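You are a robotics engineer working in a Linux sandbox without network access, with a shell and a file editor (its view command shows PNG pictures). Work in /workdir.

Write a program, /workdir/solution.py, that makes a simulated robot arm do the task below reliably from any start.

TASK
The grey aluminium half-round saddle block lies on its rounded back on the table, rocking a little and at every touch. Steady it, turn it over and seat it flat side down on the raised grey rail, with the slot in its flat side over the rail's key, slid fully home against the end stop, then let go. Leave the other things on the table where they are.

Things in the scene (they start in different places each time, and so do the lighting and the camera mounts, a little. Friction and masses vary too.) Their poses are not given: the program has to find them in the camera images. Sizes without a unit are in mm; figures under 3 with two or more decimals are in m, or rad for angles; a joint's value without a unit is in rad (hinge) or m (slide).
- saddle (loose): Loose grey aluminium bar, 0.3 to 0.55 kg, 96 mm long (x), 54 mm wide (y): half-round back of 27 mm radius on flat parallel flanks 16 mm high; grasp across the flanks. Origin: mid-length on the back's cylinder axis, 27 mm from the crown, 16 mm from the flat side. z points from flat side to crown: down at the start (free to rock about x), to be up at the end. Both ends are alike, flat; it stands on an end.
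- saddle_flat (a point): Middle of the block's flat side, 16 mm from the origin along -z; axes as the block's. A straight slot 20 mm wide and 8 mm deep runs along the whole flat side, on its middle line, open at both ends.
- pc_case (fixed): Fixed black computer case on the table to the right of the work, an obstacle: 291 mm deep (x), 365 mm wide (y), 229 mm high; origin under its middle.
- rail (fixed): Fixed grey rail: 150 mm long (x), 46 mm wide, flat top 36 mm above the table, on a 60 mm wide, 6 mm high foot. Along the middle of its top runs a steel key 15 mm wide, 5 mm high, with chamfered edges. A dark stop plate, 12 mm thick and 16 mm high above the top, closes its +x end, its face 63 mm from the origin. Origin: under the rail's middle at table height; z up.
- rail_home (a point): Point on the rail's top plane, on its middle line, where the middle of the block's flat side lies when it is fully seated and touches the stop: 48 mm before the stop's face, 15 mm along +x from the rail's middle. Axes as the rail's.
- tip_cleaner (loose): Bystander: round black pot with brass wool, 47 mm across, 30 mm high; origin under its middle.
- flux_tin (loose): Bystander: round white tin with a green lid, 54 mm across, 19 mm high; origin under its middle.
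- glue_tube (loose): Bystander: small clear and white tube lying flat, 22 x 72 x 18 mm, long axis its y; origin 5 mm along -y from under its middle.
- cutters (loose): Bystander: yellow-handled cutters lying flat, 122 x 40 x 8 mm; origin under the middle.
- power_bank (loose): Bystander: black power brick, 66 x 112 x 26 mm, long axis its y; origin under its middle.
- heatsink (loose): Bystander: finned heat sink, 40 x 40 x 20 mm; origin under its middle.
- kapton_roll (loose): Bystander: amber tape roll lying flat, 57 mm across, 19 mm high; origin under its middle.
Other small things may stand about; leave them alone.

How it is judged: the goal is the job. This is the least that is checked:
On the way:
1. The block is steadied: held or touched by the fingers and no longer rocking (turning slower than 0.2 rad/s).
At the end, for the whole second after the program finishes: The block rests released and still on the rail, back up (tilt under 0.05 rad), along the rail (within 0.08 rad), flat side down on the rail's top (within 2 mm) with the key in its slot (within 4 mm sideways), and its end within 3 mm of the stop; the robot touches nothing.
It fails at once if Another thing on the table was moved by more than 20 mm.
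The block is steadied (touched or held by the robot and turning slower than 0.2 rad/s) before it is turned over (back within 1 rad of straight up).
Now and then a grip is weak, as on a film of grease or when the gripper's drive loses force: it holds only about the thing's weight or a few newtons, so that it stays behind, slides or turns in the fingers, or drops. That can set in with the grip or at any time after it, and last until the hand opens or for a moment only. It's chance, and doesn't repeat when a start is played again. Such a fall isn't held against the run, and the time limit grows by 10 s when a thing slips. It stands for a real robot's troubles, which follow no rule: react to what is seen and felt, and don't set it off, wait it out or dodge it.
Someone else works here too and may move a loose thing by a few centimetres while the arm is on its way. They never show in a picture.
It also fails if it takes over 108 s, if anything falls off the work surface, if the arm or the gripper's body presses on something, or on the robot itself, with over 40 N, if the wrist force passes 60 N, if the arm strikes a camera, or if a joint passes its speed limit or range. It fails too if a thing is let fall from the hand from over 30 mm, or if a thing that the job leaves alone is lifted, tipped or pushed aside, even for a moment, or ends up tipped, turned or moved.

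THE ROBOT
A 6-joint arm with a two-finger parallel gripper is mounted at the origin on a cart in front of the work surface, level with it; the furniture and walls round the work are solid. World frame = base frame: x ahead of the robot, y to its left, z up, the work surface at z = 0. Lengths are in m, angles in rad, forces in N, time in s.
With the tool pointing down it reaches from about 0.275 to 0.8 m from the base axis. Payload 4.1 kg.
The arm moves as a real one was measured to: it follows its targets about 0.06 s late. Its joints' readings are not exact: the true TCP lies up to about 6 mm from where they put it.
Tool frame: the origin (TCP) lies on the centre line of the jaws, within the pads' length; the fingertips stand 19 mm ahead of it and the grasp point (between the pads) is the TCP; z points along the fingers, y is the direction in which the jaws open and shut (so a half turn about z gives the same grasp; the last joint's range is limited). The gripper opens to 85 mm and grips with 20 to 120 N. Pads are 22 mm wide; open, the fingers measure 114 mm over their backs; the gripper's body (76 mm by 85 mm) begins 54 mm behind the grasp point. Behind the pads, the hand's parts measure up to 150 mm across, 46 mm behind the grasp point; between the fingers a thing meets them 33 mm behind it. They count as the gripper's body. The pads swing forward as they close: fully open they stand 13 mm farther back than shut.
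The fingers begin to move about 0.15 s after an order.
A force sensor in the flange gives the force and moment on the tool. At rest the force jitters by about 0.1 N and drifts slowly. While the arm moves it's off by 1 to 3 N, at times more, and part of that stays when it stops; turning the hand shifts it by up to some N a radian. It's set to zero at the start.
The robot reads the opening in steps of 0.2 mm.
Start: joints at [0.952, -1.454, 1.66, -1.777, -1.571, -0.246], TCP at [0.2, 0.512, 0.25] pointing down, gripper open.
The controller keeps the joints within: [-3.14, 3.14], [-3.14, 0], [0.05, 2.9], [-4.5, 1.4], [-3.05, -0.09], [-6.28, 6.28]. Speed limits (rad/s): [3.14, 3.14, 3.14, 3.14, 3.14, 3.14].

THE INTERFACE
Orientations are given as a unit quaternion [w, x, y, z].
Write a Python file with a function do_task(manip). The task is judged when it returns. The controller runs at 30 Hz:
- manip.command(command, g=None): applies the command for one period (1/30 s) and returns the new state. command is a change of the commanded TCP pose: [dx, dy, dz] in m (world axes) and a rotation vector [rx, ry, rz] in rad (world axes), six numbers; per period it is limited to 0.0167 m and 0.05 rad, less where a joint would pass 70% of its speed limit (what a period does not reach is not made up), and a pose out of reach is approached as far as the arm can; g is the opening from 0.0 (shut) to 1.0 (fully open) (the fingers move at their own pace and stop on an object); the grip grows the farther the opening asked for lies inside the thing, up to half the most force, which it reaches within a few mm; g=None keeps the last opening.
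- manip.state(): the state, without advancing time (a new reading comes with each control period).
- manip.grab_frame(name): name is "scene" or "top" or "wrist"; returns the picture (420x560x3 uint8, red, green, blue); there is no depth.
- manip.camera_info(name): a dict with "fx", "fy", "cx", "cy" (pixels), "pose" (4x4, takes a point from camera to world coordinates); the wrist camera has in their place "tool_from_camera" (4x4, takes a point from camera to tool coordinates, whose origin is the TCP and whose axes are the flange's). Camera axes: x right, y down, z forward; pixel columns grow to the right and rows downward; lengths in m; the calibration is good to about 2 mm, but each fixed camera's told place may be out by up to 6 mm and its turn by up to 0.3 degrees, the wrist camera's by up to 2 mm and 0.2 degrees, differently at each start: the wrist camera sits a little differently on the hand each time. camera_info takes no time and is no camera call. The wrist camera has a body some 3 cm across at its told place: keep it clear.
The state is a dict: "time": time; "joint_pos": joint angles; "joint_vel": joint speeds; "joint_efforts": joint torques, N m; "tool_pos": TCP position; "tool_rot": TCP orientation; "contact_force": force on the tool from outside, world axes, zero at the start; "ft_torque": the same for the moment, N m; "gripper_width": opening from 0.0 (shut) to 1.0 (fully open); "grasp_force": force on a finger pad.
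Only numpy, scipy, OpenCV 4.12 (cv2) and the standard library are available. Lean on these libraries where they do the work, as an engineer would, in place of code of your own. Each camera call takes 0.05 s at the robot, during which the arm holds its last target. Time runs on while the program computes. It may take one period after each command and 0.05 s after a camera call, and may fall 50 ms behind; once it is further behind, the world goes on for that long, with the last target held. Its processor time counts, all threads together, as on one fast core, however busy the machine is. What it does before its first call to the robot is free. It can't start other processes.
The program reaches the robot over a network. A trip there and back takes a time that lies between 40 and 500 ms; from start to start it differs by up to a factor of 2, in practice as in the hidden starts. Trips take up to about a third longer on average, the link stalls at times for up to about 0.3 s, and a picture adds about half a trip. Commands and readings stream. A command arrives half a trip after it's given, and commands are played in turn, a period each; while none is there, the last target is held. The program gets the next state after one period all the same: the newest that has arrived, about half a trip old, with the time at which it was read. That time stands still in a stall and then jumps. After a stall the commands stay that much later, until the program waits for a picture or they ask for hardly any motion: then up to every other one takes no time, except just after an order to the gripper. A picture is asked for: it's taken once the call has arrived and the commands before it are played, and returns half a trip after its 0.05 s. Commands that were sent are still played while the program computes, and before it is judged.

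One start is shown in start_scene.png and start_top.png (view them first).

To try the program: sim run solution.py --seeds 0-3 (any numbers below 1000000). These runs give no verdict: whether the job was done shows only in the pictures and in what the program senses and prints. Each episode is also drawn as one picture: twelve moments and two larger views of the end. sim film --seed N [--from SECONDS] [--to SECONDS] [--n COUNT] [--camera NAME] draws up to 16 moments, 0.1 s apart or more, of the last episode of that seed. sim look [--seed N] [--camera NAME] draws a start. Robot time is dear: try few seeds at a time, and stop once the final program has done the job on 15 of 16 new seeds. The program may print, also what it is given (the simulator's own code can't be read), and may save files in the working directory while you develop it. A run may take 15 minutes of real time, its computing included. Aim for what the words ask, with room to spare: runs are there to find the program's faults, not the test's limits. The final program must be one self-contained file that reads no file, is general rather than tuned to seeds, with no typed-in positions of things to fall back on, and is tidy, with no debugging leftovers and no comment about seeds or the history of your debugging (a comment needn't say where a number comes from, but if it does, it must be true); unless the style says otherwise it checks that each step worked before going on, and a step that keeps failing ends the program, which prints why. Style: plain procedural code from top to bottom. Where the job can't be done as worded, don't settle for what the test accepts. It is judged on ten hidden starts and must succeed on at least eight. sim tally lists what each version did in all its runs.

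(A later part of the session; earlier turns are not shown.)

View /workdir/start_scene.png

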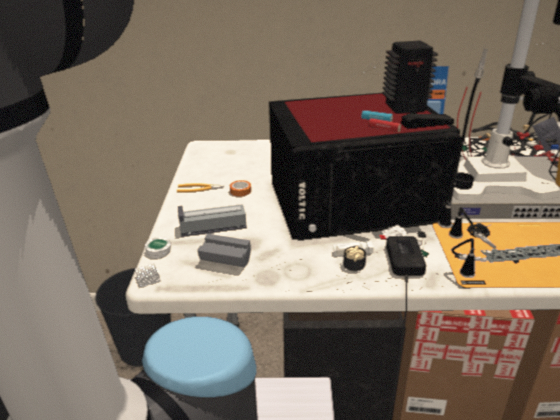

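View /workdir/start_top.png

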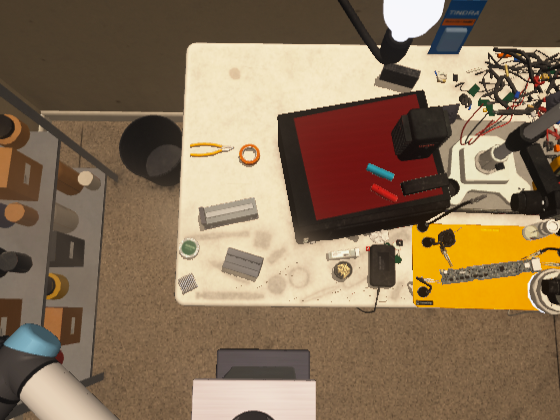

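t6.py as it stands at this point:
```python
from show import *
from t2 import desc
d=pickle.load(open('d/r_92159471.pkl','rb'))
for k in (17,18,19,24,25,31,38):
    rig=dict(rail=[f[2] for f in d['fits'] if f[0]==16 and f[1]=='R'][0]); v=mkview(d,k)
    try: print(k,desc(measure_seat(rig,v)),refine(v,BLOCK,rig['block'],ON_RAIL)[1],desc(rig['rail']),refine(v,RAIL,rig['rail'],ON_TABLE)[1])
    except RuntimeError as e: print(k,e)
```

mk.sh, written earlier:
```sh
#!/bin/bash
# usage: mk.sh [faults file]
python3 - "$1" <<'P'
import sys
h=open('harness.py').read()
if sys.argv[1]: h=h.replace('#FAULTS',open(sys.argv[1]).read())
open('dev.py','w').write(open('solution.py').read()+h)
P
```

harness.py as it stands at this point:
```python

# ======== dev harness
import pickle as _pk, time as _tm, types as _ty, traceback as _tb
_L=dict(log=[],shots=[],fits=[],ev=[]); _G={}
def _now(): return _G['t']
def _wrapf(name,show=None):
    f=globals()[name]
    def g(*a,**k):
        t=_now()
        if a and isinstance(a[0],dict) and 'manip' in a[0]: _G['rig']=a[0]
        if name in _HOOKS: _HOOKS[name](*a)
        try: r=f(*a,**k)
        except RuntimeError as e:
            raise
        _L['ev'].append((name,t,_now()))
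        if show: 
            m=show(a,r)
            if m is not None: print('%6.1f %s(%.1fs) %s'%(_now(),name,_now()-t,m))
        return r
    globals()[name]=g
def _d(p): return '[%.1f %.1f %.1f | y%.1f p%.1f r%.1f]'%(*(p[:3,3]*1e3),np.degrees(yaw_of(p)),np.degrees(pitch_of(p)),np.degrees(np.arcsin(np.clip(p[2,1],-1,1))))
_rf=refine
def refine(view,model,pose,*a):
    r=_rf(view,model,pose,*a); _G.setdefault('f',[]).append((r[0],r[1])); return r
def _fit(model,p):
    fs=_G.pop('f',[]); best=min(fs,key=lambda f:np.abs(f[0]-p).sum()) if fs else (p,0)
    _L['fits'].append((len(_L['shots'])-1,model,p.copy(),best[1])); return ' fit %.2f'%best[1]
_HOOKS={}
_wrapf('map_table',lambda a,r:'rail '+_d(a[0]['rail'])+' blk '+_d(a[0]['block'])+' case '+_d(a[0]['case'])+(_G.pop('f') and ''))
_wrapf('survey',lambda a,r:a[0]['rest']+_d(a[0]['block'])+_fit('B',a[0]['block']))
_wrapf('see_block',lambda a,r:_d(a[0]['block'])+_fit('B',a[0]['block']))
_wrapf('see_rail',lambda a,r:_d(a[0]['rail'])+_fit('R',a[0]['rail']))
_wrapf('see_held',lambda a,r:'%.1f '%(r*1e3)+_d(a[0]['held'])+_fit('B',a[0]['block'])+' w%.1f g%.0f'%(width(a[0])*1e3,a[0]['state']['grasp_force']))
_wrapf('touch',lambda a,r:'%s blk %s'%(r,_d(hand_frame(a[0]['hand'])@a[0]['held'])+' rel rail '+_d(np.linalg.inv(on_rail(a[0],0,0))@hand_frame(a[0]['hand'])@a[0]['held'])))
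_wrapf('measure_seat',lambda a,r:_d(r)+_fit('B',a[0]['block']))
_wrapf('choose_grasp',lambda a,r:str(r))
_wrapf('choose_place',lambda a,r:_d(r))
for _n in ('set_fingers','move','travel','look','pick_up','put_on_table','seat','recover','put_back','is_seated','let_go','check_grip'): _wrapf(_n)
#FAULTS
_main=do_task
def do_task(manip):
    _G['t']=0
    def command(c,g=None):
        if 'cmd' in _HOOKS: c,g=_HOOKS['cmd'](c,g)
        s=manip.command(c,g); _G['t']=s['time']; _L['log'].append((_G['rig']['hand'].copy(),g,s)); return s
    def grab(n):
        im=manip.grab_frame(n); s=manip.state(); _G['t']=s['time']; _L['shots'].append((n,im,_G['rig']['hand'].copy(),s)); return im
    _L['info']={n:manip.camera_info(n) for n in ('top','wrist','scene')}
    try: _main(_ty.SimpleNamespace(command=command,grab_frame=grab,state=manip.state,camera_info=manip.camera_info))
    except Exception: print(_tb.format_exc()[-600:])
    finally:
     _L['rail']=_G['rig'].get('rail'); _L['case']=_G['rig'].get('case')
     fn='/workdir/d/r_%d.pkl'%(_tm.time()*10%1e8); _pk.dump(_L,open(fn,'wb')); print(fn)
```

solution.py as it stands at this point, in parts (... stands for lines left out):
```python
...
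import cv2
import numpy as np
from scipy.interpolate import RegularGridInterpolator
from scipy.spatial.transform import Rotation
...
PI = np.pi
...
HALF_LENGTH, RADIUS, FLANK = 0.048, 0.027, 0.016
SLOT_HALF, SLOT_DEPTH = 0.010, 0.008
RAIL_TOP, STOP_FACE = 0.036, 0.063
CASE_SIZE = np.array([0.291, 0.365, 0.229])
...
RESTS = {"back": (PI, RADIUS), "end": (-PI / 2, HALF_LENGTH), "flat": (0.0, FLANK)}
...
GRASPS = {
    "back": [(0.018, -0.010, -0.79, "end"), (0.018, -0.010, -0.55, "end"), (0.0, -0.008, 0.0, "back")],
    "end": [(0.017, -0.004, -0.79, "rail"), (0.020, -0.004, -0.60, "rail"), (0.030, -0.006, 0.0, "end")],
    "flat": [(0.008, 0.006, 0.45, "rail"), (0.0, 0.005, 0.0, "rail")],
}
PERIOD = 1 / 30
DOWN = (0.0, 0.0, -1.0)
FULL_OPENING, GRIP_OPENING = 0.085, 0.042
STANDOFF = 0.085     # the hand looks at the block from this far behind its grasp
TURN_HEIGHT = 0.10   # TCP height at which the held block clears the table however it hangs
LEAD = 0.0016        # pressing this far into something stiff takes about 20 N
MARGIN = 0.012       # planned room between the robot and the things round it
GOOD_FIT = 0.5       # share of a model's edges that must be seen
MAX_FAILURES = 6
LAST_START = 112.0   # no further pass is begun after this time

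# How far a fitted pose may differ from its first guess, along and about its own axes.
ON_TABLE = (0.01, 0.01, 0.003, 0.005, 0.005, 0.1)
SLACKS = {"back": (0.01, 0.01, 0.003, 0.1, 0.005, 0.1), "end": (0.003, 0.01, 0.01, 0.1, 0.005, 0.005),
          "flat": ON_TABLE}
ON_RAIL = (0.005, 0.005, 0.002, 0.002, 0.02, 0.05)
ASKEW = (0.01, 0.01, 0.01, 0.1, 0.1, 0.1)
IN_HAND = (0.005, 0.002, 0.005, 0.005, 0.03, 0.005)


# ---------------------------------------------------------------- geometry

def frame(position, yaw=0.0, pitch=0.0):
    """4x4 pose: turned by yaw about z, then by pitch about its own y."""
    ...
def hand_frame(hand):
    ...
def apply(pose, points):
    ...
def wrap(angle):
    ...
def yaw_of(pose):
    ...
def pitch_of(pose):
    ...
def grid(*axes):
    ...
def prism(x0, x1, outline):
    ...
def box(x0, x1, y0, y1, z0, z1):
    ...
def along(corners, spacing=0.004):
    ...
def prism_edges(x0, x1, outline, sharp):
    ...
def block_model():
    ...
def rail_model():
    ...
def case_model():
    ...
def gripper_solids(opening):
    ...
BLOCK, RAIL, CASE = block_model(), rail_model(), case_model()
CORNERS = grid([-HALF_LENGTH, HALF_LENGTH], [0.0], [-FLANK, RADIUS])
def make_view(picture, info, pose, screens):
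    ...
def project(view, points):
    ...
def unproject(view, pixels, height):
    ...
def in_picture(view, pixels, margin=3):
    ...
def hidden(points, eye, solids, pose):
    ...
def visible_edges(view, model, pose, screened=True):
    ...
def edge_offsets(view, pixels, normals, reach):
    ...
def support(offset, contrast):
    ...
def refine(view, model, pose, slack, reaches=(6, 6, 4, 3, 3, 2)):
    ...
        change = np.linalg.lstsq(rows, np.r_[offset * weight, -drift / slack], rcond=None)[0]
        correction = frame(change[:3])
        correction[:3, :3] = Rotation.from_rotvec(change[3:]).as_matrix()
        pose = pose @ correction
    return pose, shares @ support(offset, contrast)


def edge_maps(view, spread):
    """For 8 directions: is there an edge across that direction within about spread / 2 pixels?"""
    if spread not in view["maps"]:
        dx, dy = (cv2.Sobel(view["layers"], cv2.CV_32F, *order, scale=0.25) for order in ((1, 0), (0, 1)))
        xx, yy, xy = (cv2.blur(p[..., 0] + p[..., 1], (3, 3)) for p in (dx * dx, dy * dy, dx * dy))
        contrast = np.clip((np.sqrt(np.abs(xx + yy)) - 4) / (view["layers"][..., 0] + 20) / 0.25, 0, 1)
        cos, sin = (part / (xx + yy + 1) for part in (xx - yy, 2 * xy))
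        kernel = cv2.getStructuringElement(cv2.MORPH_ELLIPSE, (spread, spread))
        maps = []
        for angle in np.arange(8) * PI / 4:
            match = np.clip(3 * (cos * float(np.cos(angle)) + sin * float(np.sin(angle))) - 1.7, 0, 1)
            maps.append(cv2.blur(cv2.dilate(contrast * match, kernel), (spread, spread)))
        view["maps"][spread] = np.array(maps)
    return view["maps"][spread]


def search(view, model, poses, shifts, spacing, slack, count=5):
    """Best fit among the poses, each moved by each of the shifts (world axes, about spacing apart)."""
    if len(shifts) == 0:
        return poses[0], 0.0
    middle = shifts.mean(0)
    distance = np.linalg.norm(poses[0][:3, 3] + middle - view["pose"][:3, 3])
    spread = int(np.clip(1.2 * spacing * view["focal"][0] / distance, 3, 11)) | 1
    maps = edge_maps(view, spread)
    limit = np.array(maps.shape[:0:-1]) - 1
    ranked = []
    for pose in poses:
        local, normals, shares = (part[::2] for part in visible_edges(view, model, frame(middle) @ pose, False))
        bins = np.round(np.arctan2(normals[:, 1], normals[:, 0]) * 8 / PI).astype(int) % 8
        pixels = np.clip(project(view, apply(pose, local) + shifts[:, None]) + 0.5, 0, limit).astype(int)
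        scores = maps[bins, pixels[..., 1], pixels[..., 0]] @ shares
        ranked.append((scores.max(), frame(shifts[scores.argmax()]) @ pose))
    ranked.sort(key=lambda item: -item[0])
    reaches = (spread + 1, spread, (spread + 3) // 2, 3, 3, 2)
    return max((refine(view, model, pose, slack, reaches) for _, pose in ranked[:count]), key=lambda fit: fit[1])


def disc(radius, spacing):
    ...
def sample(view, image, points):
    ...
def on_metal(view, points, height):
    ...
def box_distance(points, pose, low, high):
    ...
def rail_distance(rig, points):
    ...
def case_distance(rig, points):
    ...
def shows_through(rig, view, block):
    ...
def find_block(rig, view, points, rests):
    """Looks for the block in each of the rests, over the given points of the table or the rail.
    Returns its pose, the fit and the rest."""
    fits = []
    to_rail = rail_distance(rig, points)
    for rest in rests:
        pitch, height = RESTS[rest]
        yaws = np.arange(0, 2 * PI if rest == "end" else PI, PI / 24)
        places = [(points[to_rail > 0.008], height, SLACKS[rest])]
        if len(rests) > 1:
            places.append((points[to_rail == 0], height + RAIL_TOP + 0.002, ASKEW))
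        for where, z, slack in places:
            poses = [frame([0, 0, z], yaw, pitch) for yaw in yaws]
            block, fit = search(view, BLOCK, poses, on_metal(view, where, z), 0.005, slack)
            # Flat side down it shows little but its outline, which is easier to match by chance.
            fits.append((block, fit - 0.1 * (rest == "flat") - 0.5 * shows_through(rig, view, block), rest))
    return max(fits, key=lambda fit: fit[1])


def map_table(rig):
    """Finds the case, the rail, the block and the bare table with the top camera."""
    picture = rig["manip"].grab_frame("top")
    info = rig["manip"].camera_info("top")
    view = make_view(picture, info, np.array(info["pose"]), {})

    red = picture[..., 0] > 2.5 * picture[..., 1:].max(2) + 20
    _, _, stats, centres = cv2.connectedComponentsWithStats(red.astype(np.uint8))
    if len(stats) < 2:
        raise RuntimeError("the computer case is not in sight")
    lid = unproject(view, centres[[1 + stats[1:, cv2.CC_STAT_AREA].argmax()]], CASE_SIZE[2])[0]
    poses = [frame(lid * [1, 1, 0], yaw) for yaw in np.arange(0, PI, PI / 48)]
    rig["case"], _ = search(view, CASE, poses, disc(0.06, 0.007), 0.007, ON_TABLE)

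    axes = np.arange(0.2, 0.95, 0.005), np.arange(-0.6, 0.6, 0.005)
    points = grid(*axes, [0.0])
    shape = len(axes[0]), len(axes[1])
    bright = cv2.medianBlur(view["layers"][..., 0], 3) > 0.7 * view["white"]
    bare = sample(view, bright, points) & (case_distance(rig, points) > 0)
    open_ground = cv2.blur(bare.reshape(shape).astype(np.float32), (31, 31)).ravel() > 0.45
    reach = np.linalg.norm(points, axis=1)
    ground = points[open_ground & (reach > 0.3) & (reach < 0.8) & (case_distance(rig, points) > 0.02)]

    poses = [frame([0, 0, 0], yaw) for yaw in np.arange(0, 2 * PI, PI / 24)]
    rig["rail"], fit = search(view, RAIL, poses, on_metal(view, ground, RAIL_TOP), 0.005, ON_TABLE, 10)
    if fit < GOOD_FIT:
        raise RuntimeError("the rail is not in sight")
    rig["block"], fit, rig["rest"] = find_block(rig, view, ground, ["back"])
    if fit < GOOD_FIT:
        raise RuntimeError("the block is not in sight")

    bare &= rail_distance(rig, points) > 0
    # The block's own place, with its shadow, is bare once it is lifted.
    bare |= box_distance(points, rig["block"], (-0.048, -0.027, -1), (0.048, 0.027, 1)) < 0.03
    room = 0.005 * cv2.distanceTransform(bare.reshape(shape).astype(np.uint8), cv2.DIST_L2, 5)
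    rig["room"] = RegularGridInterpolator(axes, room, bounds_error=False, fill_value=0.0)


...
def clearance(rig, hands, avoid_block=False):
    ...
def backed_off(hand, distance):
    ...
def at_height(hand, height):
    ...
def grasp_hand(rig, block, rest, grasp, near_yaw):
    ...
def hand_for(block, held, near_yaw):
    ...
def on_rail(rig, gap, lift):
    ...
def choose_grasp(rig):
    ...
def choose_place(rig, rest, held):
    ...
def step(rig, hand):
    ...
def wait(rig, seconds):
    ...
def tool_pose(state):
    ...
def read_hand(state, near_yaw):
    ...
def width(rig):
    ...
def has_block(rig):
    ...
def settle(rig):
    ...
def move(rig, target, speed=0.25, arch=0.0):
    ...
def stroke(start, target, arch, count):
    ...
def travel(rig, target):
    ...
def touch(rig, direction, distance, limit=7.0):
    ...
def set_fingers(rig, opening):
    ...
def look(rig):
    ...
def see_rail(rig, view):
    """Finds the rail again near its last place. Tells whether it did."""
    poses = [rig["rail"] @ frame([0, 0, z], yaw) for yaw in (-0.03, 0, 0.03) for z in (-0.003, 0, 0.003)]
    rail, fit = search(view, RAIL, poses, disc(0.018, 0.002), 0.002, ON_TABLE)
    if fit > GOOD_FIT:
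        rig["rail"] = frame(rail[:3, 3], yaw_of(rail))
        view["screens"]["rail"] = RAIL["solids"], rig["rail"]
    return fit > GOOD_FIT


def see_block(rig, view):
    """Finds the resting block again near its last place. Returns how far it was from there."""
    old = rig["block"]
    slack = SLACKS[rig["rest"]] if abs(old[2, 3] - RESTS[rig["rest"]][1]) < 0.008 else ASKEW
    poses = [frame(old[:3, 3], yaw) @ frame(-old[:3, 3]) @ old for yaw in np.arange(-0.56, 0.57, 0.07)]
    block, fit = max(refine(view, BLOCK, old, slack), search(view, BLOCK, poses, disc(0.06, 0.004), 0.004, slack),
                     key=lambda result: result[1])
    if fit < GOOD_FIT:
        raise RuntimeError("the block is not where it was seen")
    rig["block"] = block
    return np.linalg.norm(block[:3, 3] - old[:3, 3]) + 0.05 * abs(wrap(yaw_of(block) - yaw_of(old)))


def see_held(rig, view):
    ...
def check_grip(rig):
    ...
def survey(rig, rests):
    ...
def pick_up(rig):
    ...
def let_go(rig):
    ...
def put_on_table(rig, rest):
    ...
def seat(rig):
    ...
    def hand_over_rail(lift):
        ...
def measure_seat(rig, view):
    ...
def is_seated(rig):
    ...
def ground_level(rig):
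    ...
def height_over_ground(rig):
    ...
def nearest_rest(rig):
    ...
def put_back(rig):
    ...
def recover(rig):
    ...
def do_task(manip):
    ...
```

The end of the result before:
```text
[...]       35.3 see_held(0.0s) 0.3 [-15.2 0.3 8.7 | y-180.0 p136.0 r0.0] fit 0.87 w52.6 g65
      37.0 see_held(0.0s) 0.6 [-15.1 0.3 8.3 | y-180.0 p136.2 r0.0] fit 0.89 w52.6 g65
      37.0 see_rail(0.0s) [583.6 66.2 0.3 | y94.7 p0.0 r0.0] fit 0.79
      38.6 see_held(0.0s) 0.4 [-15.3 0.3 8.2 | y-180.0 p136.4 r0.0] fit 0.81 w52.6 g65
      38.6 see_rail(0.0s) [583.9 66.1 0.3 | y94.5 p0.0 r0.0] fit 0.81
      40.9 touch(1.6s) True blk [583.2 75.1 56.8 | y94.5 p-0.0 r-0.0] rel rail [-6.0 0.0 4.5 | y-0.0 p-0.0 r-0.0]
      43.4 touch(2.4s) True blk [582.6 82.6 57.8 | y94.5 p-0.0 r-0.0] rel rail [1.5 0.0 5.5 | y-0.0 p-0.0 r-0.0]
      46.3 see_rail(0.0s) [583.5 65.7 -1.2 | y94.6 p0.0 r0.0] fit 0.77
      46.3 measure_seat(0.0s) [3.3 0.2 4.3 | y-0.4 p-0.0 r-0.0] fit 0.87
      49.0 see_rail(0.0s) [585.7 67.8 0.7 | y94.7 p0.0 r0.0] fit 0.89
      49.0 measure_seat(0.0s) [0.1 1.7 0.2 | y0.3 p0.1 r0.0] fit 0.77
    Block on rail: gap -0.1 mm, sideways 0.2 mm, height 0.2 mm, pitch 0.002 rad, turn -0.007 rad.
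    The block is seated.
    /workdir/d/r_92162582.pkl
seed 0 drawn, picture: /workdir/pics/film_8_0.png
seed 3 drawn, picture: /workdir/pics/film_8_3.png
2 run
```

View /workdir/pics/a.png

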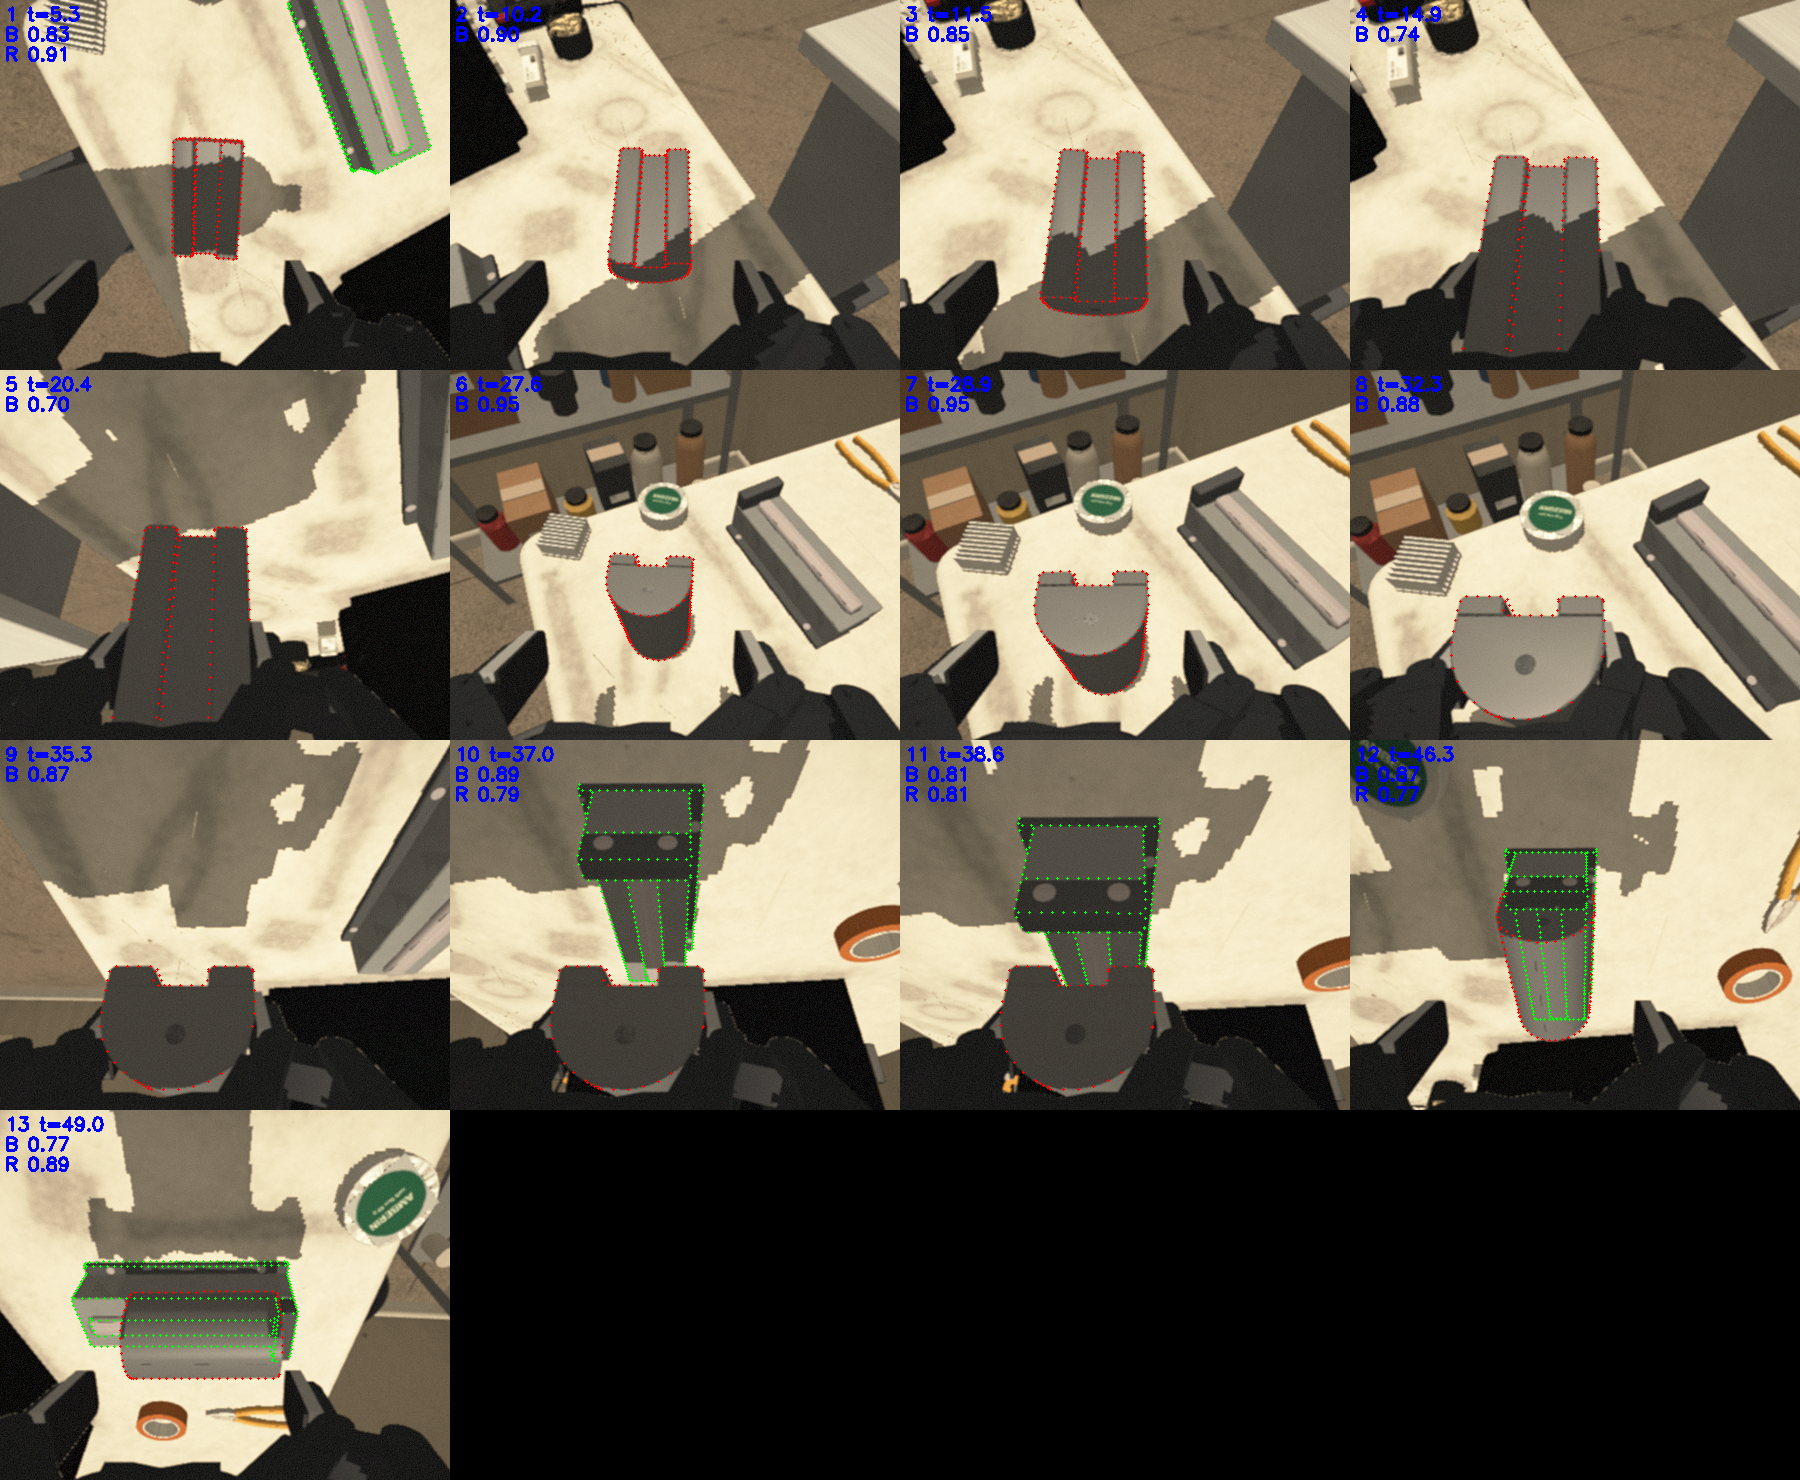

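```bash
cd /workdir; python3 - <<'E'
s=open('solution.py').read()
def sub(a,b):
    global s
    assert s.count(a)==1,(a,s.count(a)); s=s.replace(a,b)
sub('''        local, normals, shares = (part[::2] for part in visible_edges(view, model, frame(middle) @ pose, False))
''','''        local, normals, shares = (part[::2] for part in visible_edges(view, model, frame(middle) @ pose, narrow))
''')
sub('''    ranked = []
''','''    narrow = np.ptp(shifts, axis=0).max() < 0.04    # only then is the same hidden for all shifts
    ranked = []
''')
sub('''    rail, fit = search(view, RAIL, poses, disc(0.018, 0.002), 0.002, ON_TABLE)
    if fit > GOOD_FIT:''','''    rail, fit = best_fit(refine(view, RAIL, rig["rail"], ON_TABLE),
                         search(view, RAIL, poses, disc(0.018, 0.002), 0.002, ON_TABLE))
    if fit > GOOD_FIT + 0.1:''')
sub("    return fit > GOOD_FIT\n","    return fit > GOOD_FIT + 0.1\n")
sub('''max(refine(view, BLOCK, old, slack), search(view, BLOCK, poses, disc(0.06, 0.004), 0.004, slack),
                     key=lambda result: result[1])''','''best_fit(refine(view, BLOCK, old, slack), search(view, BLOCK, poses, disc(0.06, 0.004), 0.004, slack))''')
sub("max((refine(view, model, pose, slack, reaches) for _, pose in ranked[:count]), key=lambda fit: fit[1])","best_fit(*(refine(view, model, pose, slack, reaches) for _, pose in ranked[:count]))")
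sub("return max(fits, key=lambda fit: fit[1])","return best_fit(*fits)")
sub("def edge_maps","def best_fit(*fits):\n    return max(fits, key=lambda fit: fit[1])\n\n\ndef edge_maps")
sub("IN_HAND = (0.005, 0.002, 0.005, 0.005, 0.03, 0.005)","IN_HAND = (0.005, 0.002, 0.005, 0.005, 0.05, 0.005)\nUNTURNED = (0.005, 0.002, 0.005, 0.005, 0.001, 0.005)")
sub('''    if fit < GOOD_FIT:
        return np.inf
''','''    if fit < GOOD_FIT:
        return np.inf
    if abs(pitch_of(np.linalg.inv(tool @ old) @ block)) < 0.035:
        # So small a turn is within the noise; the pitch it had on the table is better known.
        block, _ = refine(view, BLOCK, tool @ old, UNTURNED)
''')
open('solution.py','w').write(s)
h=open('harness.py').read()
h=h.replace("    fs=_G.pop('f',[]); best=min(fs,key=lambda f:np.abs(f[0]-p).sum())","    fs=_G.pop('f',[]); best=min(fs,key=lambda f:np.abs(f[0]-p)[:,3].sum()+.01*np.abs(f[0]-p).sum())")
open('harness.py','w').write(h)
E
python3 t6.py; ./mk.sh;  sim run dev.py --seeds 4-9 > o1.txt; cut -c1-150 o1.txt | grep -v -e choose_ -e 'drawn'
```

```text
17 (array([ 2.8, -0.5,  4. ]), array([-0.,  0.,  0.])) 0.8072656840291452 (array([603.4, 109.5,   1.4]), array([111.7,   0. ,   0. ])) 0.8532769355670634
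18 (array([3.7, 0.2, 3.7]), array([-0.3, -0.1, -0. ])) 0.9418503508427106 (array([605.1, 105.9,  -1. ]), array([111.4,   0. ,   0. ])) 0.7761343570361858
19 (array([ 2.9, -0.1,  2.7]), array([-0.2, -0.4, -0. ])) 0.9367876728208487 (array([603.8, 108.3,   0.7]), array([111.3,   0. ,   0. ])) 0.7382356517335074
24 (array([ 1.5, -0.6,  2.6]), array([-0.1, -0.2,  0. ])) 0.8452456166172415 (array([603.5, 109.5,   1.6]), array([111.7,   0. ,   0. ])) 0.8482658955873057
25 (array([ 2.7, -0. ,  2.9]), array([-0.2,  0.1, -0. ])) 0.9597152835358829 (array([605.1, 105.9,  -0.8]), array([111.4,   0. ,   0. ])) 0.77129720851302
31 (array([ 1.5, -0.6,  2.7]), array([-0.1, -0.2,  0. ])) 0.840376583230578 (array([603.5, 109.5,   1.6]), array([111.7,   0. ,   0. ])) 0.8418130781245187
38 (array([ 1.4, -0.5,  2.6]), array([-0.1, -0.2,  0. ])) 0.8446088519457564 (array([603.5, 109.6,   1.6]), array([111.7,   0. ,   0. ])) 0.849840367242872
seed 4: ran (31.12 s, 3.21 s of it while the program computed)
  peaks (forces smoothed over 0.04 s; joint_speed as a share of its limit): {'wrist_N': 1.18, 'joint_speed': 0.39}
  printed:
       0.3 map_table(0.3s) rail [601.6 48.9 0.0 | y102.3 p-0.0 r0.0] blk [381.2 -343.5 27.0 | y-1.9 p180.0 r0.0] case [669.3 -259.6 -0.5 | y10.7 p-0.1
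       6.7 see_rail(0.0s) [601.6 48.9 0.0 | y102.3 p-0.0 r0.0] fit 0.00
       9.0 see_rail(0.0s) [601.6 48.9 0.0 | y102.3 p-0.0 r0.0] fit 0.00
    At 9 s: the block is not in sight.
      10.6 see_rail(0.0s) [601.6 48.9 0.0 | y102.3 p-0.0 r0.0] fit 0.00
      12.9 see_rail(0.0s) [601.6 48.9 0.0 | y102.3 p-0.0 r0.0] fit 0.00
    At 13 s: the block is not in sight.
      14.6 see_rail(0.0s) [601.6 48.9 0.0 | y102.3 p-0.0 r0.0] fit 0.00
      17.0 see_rail(0.0s) [601.6 48.9 0.0 | y102.3 p-0.0 r0.0] fit 0.00
    At 17 s: the block is not in sight.
      18.8 see_rail(0.0s) [601.6 48.9 0.0 | y102.3 p-0.0 r0.0] fit 0.00
      21.1 see_rail(0.0s) [601.6 48.9 0.0 | y102.3 p-0.0 r0.0] fit 0.00
    At 21 s: the block is not in sight.
      22.8 see_rail(0.0s) [601.6 48.9 0.0 | y102.3 p-0.0 r0.0] fit 0.00
      25.2 see_rail(0.0s) [601.6 48.9 0.0 | y102.3 p-0.0 r0.0] fit 0.00
    At 25 s: the block is not in sight.
      26.9 see_rail(0.0s) [601.6 48.9 0.0 | y102.3 p-0.0 r0.0] fit 0.00
      29.4 see_rail(0.0s) [601.6 48.9 0.0 | y102.3 p-0.0 r0.0] fit 0.00
    At 29 s: the block is not in sight.
    Giving up: too many steps have failed.
    /workdir/d/r_92163545.pkl
seed 5: ran (30.12 s, 3.31 s of it while the program computed)
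  peaks (forces smoothed over 0.04 s; joint_speed as a share of its limit): {'wrist_N': 1.19, 'joint_speed': 0.39}
  printed:
       0.3 map_table(0.3s) rail [629.0 91.8 0.1 | y74.0 p0.0 r0.0] blk [384.9 -344.0 27.0 | y-1.3 p180.0 r-0.6] case [674.9 -261.1 -1.3 | y10.8 p-0.1 
       6.7 see_rail(0.0s) [629.0 91.8 0.1 | y74.0 p0.0 r0.0] fit 0.00
       8.9 see_rail(0.0s) [629.0 91.8 0.1 | y74.0 p0.0 r0.0] fit 0.00
    At 9 s: the block is not in sight.
      10.4 see_rail(0.0s) [629.0 91.8 0.1 | y74.0 p0.0 r0.0] fit 0.00
      12.7 see_rail(0.0s) [629.0 91.8 0.1 | y74.0 p0.0 r0.0] fit 0.00
    At 13 s: the block is not in sight.
      14.3 see_rail(0.0s) [629.0 91.8 0.1 | y74.0 p0.0 r0.0] fit 0.00
      16.6 see_rail(0.0s) [629.0 91.8 0.1 | y74.0 p0.0 r0.0] fit 0.00
    At 17 s: the block is not in sight.
      18.3 see_rail(0.0s) [629.0 91.8 0.1 | y74.0 p0.0 r0.0] fit 0.00
      20.5 see_rail(0.0s) [629.0 91.8 0.1 | y74.0 p0.0 r0.0] fit 0.00
    At 21 s: the block is not in sight.
      22.2 see_rail(0.0s) [629.0 91.8 0.1 | y74.0 p0.0 r0.0] fit 0.00
      24.5 see_rail(0.0s) [629.0 91.8 0.1 | y74.0 p0.0 r0.0] fit 0.00
    At 25 s: the block is not in sight.
      26.1 see_rail(0.0s) [629.0 91.8 0.1 | y74.0 p0.0 r0.0] fit 0.00
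      28.4 see_rail(0.0s) [629.0 91.8 0.1 | y74.0 p0.0 r0.0] fit 0.00
    At 28 s: the block is not in sight.
    Giving up: too many steps have failed.
    /workdir/d/r_92163543.pkl
seed 6: ran (28.48 s, 4.34 s of it while the program computed)
  peaks (forces smoothed over 0.04 s; joint_speed as a share of its limit): {'wrist_N': 1.67, 'joint_speed': 0.39}
  printed:
       0.3 map_table(0.3s) rail [601.3 67.7 0.0 | y77.6 p-0.0 r-0.0] blk [420.1 178.2 27.1 | y171.4 p180.0 r-1.3] case [677.6 -254.1 -0.2 | y11.1 p-0.
       3.8 see_rail(0.0s) [608.6 74.1 -2.6 | y83.1 p0.0 r0.0] fit 0.62
       6.0 see_rail(0.0s) [605.9 76.1 0.4 | y85.3 p0.0 r0.0] fit 0.92
    At 6 s: the block is not in sight.
       7.5 see_rail(0.0s) [606.3 77.7 3.5 | y85.4 p0.0 r0.0] fit 0.89
       9.8 see_rail(0.0s) [607.2 75.0 0.2 | y85.4 p0.0 r0.0] fit 0.90
    At 10 s: the block is not in sight.
      11.7 see_rail(0.0s) [610.3 73.8 -2.7 | y85.3 p0.0 r0.0] fit 0.86
      14.0 see_rail(0.0s) [605.9 76.2 0.5 | y85.3 p0.0 r0.0] fit 0.92
    At 14 s: the block is not in sight.
      15.8 see_rail(0.0s) [606.2 77.8 3.5 | y85.3 p0.0 r0.0] fit 0.89
      18.2 see_rail(0.0s) [607.1 75.0 0.1 | y85.5 p0.0 r0.0] fit 0.90
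    At 18 s: the block is not in sight.
      20.1 see_rail(0.0s) [610.3 73.9 -2.7 | y85.3 p0.0 r0.0] fit 0.86
      22.4 see_rail(0.0s) [605.8 76.1 0.4 | y85.3 p0.0 r0.0] fit 0.92
    At 22 s: the block is not in sight.
      24.2 see_rail(0.0s) [606.3 77.8 3.4 | y85.3 p0.0 r0.0] fit 0.90
      26.6 see_rail(0.0s) [607.2 75.0 0.2 | y85.4 p0.0 r0.0] fit 0.90
    At 27 s: the block is not in sight.
    Giving up: too many steps have failed.
    /workdir/d/r_92163597.pkl
seed 7: ran (46.21 s, 1.58 s of it while the program computed)
  peaks (forces smoothed over 0.04 s; joint_speed as a share of its limit): {'wrist_N': 16.26, 'joint_speed': 0.48}
  printed:
       0.2 map_table(0.2s) rail [623.7 58.9 0.1 | y107.5 p-0.0 r0.0] blk [444.9 59.7 27.2 | y76.8 p180.0 r0.2] case [679.4 -259.8 -0.5 | y11.0 p-0.1 r
       4.6 see_rail(0.0s) [620.5 64.7 -0.7 | y108.7 p0.0 r0.0] fit 0.85
       4.6 survey(4.4s) back[447.6 61.6 26.6 | y79.6 p179.8 r-5.9] fit 0.89
       9.1 see_block(0.0s) [449.7 63.6 25.7 | y-100.6 p-179.8 r3.8] fit 0.92
      10.3 see_block(0.0s) [450.4 63.7 25.9 | y-100.8 p180.0 r2.5] fit 0.89
      13.6 see_held(0.0s) 0.6 [5.8 -0.1 19.3 | y-180.0 p45.3 r0.0] fit 0.81 w52.9 g64
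      16.7 see_held(0.0s) 0.7 [5.9 -0.2 19.9 | y-179.9 p45.3 r0.1] fit 0.73 w52.9 g64
      19.5 touch(2.1s) True blk [473.7 41.4 49.9 | y-135.0 p-90.0 r-0.1] rel rail [9.9 146.5 -1.4 | y116.3 p-90.0 r-0.1]
      23.4 see_block(0.0s) [472.0 40.7 47.8 | y-137.1 p-90.0 r-0.2] fit 0.94
      24.6 see_block(0.0s) [472.4 41.0 48.1 | y-136.6 p-90.0 r-0.4] fit 0.94
      27.9 see_held(0.0s) 0.4 [-14.9 -0.4 9.0 | y180.0 p135.3 r0.0] fit 0.86 w52.7 g63
      31.9 see_held(0.0s) 0.3 [-14.9 -0.4 9.3 | y-180.0 p135.3 r0.0] fit 0.80 w52.7 g63
      33.5 see_held(0.0s) 0.8 [-14.6 -0.5 8.6 | y-180.0 p135.3 r0.0] fit 0.84 w52.7 g63
      33.5 see_rail(0.0s) [620.9 60.9 -0.0 | y108.4 p0.0 r0.0] fit 0.78
      35.0 see_held(0.0s) 0.3 [-14.8 -0.5 8.8 | y-180.0 p135.3 r0.0] fit 0.78 w52.7 g63
      35.0 see_rail(0.0s) [621.3 60.8 0.2 | y108.4 p0.0 r0.0] fit 0.80
      37.4 touch(1.6s) True blk [618.5 69.4 55.4 | y108.4 p-0.0 r-0.0] rel rail [-6.0 0.0 3.2 | y-0.0 p-0.0 r-0.0]
      39.2 touch(1.8s) True blk [616.0 76.6 56.4 | y108.4 p-0.0 r-0.0] rel rail [1.7 0.0 4.2 | y-0.0 p-0.0 r-0.0]
      42.0 see_rail(0.0s) [621.2 60.3 -2.1 | y108.5 p0.0 r0.0] fit 0.81
      42.0 measure_seat(0.0s) [3.2 0.3 4.9 | y-0.5 p0.1 r0.0] fit 0.90
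      44.7 see_rail(0.0s) [623.5 63.4 0.4 | y108.4 p0.0 r0.0] fit 0.89
      44.7 measure_seat(0.0s) [-0.1 1.5 0.3 | y-0.4 p0.6 r0.0] fit 0.79
    Block on rail: gap 0.1 mm, sideways 0.3 mm, height 0.3 mm, pitch 0.010 rad, turn -0.008 rad.
    The block is seated.
    /workdir/d/r_92163786.pkl
seed 8: ran (32.27 s, 3.33 s of it while the program computed)
  peaks (forces smoothed over 0.04 s; joint_speed as a share of its limit): {'wrist_N': 1.2, 'joint_speed': 0.4}
  printed:
       0.2 map_table(0.2s) rail [597.0 56.4 0.1 | y111.5 p-0.0 r0.0] blk [385.2 -347.2 27.0 | y0.0 p-180.0 r-1.1] case [676.5 -262.8 -0.3 | y10.8 p-0.
       6.6 see_rail(0.0s) [597.0 56.4 0.1 | y111.5 p-0.0 r0.0] fit 0.00
       8.7 see_rail(0.0s) [597.0 56.4 0.1 | y111.5 p-0.0 r0.0] fit 0.00
    At 9 s: the block is not in sight.
      10.1 see_rail(0.0s) [597.0 56.4 0.1 | y111.5 p-0.0 r0.0] fit 0.00
      12.3 see_rail(0.0s) [597.0 56.4 0.1 | y111.5 p-0.0 r0.0] fit 0.00
      12.3 survey(3.4s) back[442.2 -336.2 27.2 | y-2.4 p180.0 r-2.1] fit 0.57
    At 15 s: the block is not where it was seen.
      16.9 see_rail(0.0s) [597.0 56.4 0.1 | y111.5 p-0.0 r0.0] fit 0.00
      19.0 see_rail(0.0s) [597.0 56.4 0.1 | y111.5 p-0.0 r0.0] fit 0.00
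    At 19 s: the block is not in sight.
      20.6 see_rail(0.0s) [597.0 56.4 0.1 | y111.5 p-0.0 r0.0] fit 0.00
      22.9 see_rail(0.0s) [597.0 56.4 0.1 | y111.5 p-0.0 r0.0] fit 0.00
    At 23 s: the block is not in sight.
      24.6 see_rail(0.0s) [597.0 56.4 0.1 | y111.5 p-0.0 r0.0] fit 0.00
      26.8 see_rail(0.0s) [597.0 56.4 0.1 | y111.5 p-0.0 r0.0] fit 0.00
    At 27 s: the block is not in sight.
      28.4 see_rail(0.0s) [597.0 56.4 0.1 | y111.5 p-0.0 r0.0] fit 0.00
      30.6 see_rail(0.0s) [597.0 56.4 0.1 | y111.5 p-0.0 r0.0] fit 0.00
    At 31 s: the block is not in sight.
    Giving up: too many steps have failed.
    /workdir/d/r_92164106.pkl
seed 9: ran (28.72 s, 4.14 s of it while the program computed)
  peaks (forces smoothed over 0.04 s; joint_speed as a share of its limit): {'wrist_N': 1.21, 'joint_speed': 0.39}
  printed:
       0.3 map_table(0.3s) rail [630.8 67.9 0.2 | y102.5 p-0.0 r0.0] blk [395.4 184.3 26.9 | y0.3 p180.0 r1.6] case [683.9 -258.4 -0.5 | y10.7 p-0.0 r
       3.8 see_rail(0.0s) [628.1 70.6 -4.0 | y103.8 p0.0 r0.0] fit 0.75
       6.0 see_rail(0.0s) [623.2 73.7 -1.0 | y103.7 p0.0 r0.0] fit 0.93
    At 6 s: the block is not in sight.
       7.6 see_rail(0.0s) [623.2 73.7 -1.0 | y103.7 p0.0 r0.0] fit 0.00
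       9.9 see_rail(0.0s) [625.5 71.6 -2.6 | y103.8 p0.0 r0.0] fit 0.87
    At 10 s: the block is not in sight.
      11.8 see_rail(0.0s) [629.2 69.8 -5.5 | y103.7 p0.0 r0.0] fit 0.74
      14.2 see_rail(0.0s) [624.6 73.3 -5.7 | y103.6 p0.0 r0.0] fit 0.93
    At 14 s: the block is not in sight.
      15.9 see_rail(0.0s) [624.6 73.3 -5.7 | y103.6 p0.0 r0.0] fit 0.00
      18.2 see_rail(0.0s) [625.3 71.8 -2.1 | y103.9 p0.0 r0.0] fit 0.88
    At 18 s: the block is not in sight.
      20.3 see_rail(0.0s) [629.0 70.0 -5.2 | y103.7 p0.0 r0.0] fit 0.74
      22.8 see_rail(0.0s) [625.3 73.2 -8.2 | y103.7 p0.0 r0.0] fit 0.93
    At 23 s: the block is not in sight.
      24.6 see_rail(0.0s) [625.3 73.2 -8.2 | y103.7 p0.0 r0.0] fit 0.00
      26.9 see_rail(0.0s) [626.0 71.2 -3.3 | y103.8 p0.0 r0.0] fit 0.87
    At 27 s: the block is not in sight.
    Giving up: too many steps have failed.
    /workdir/d/r_92164054.pkl
6 run
```

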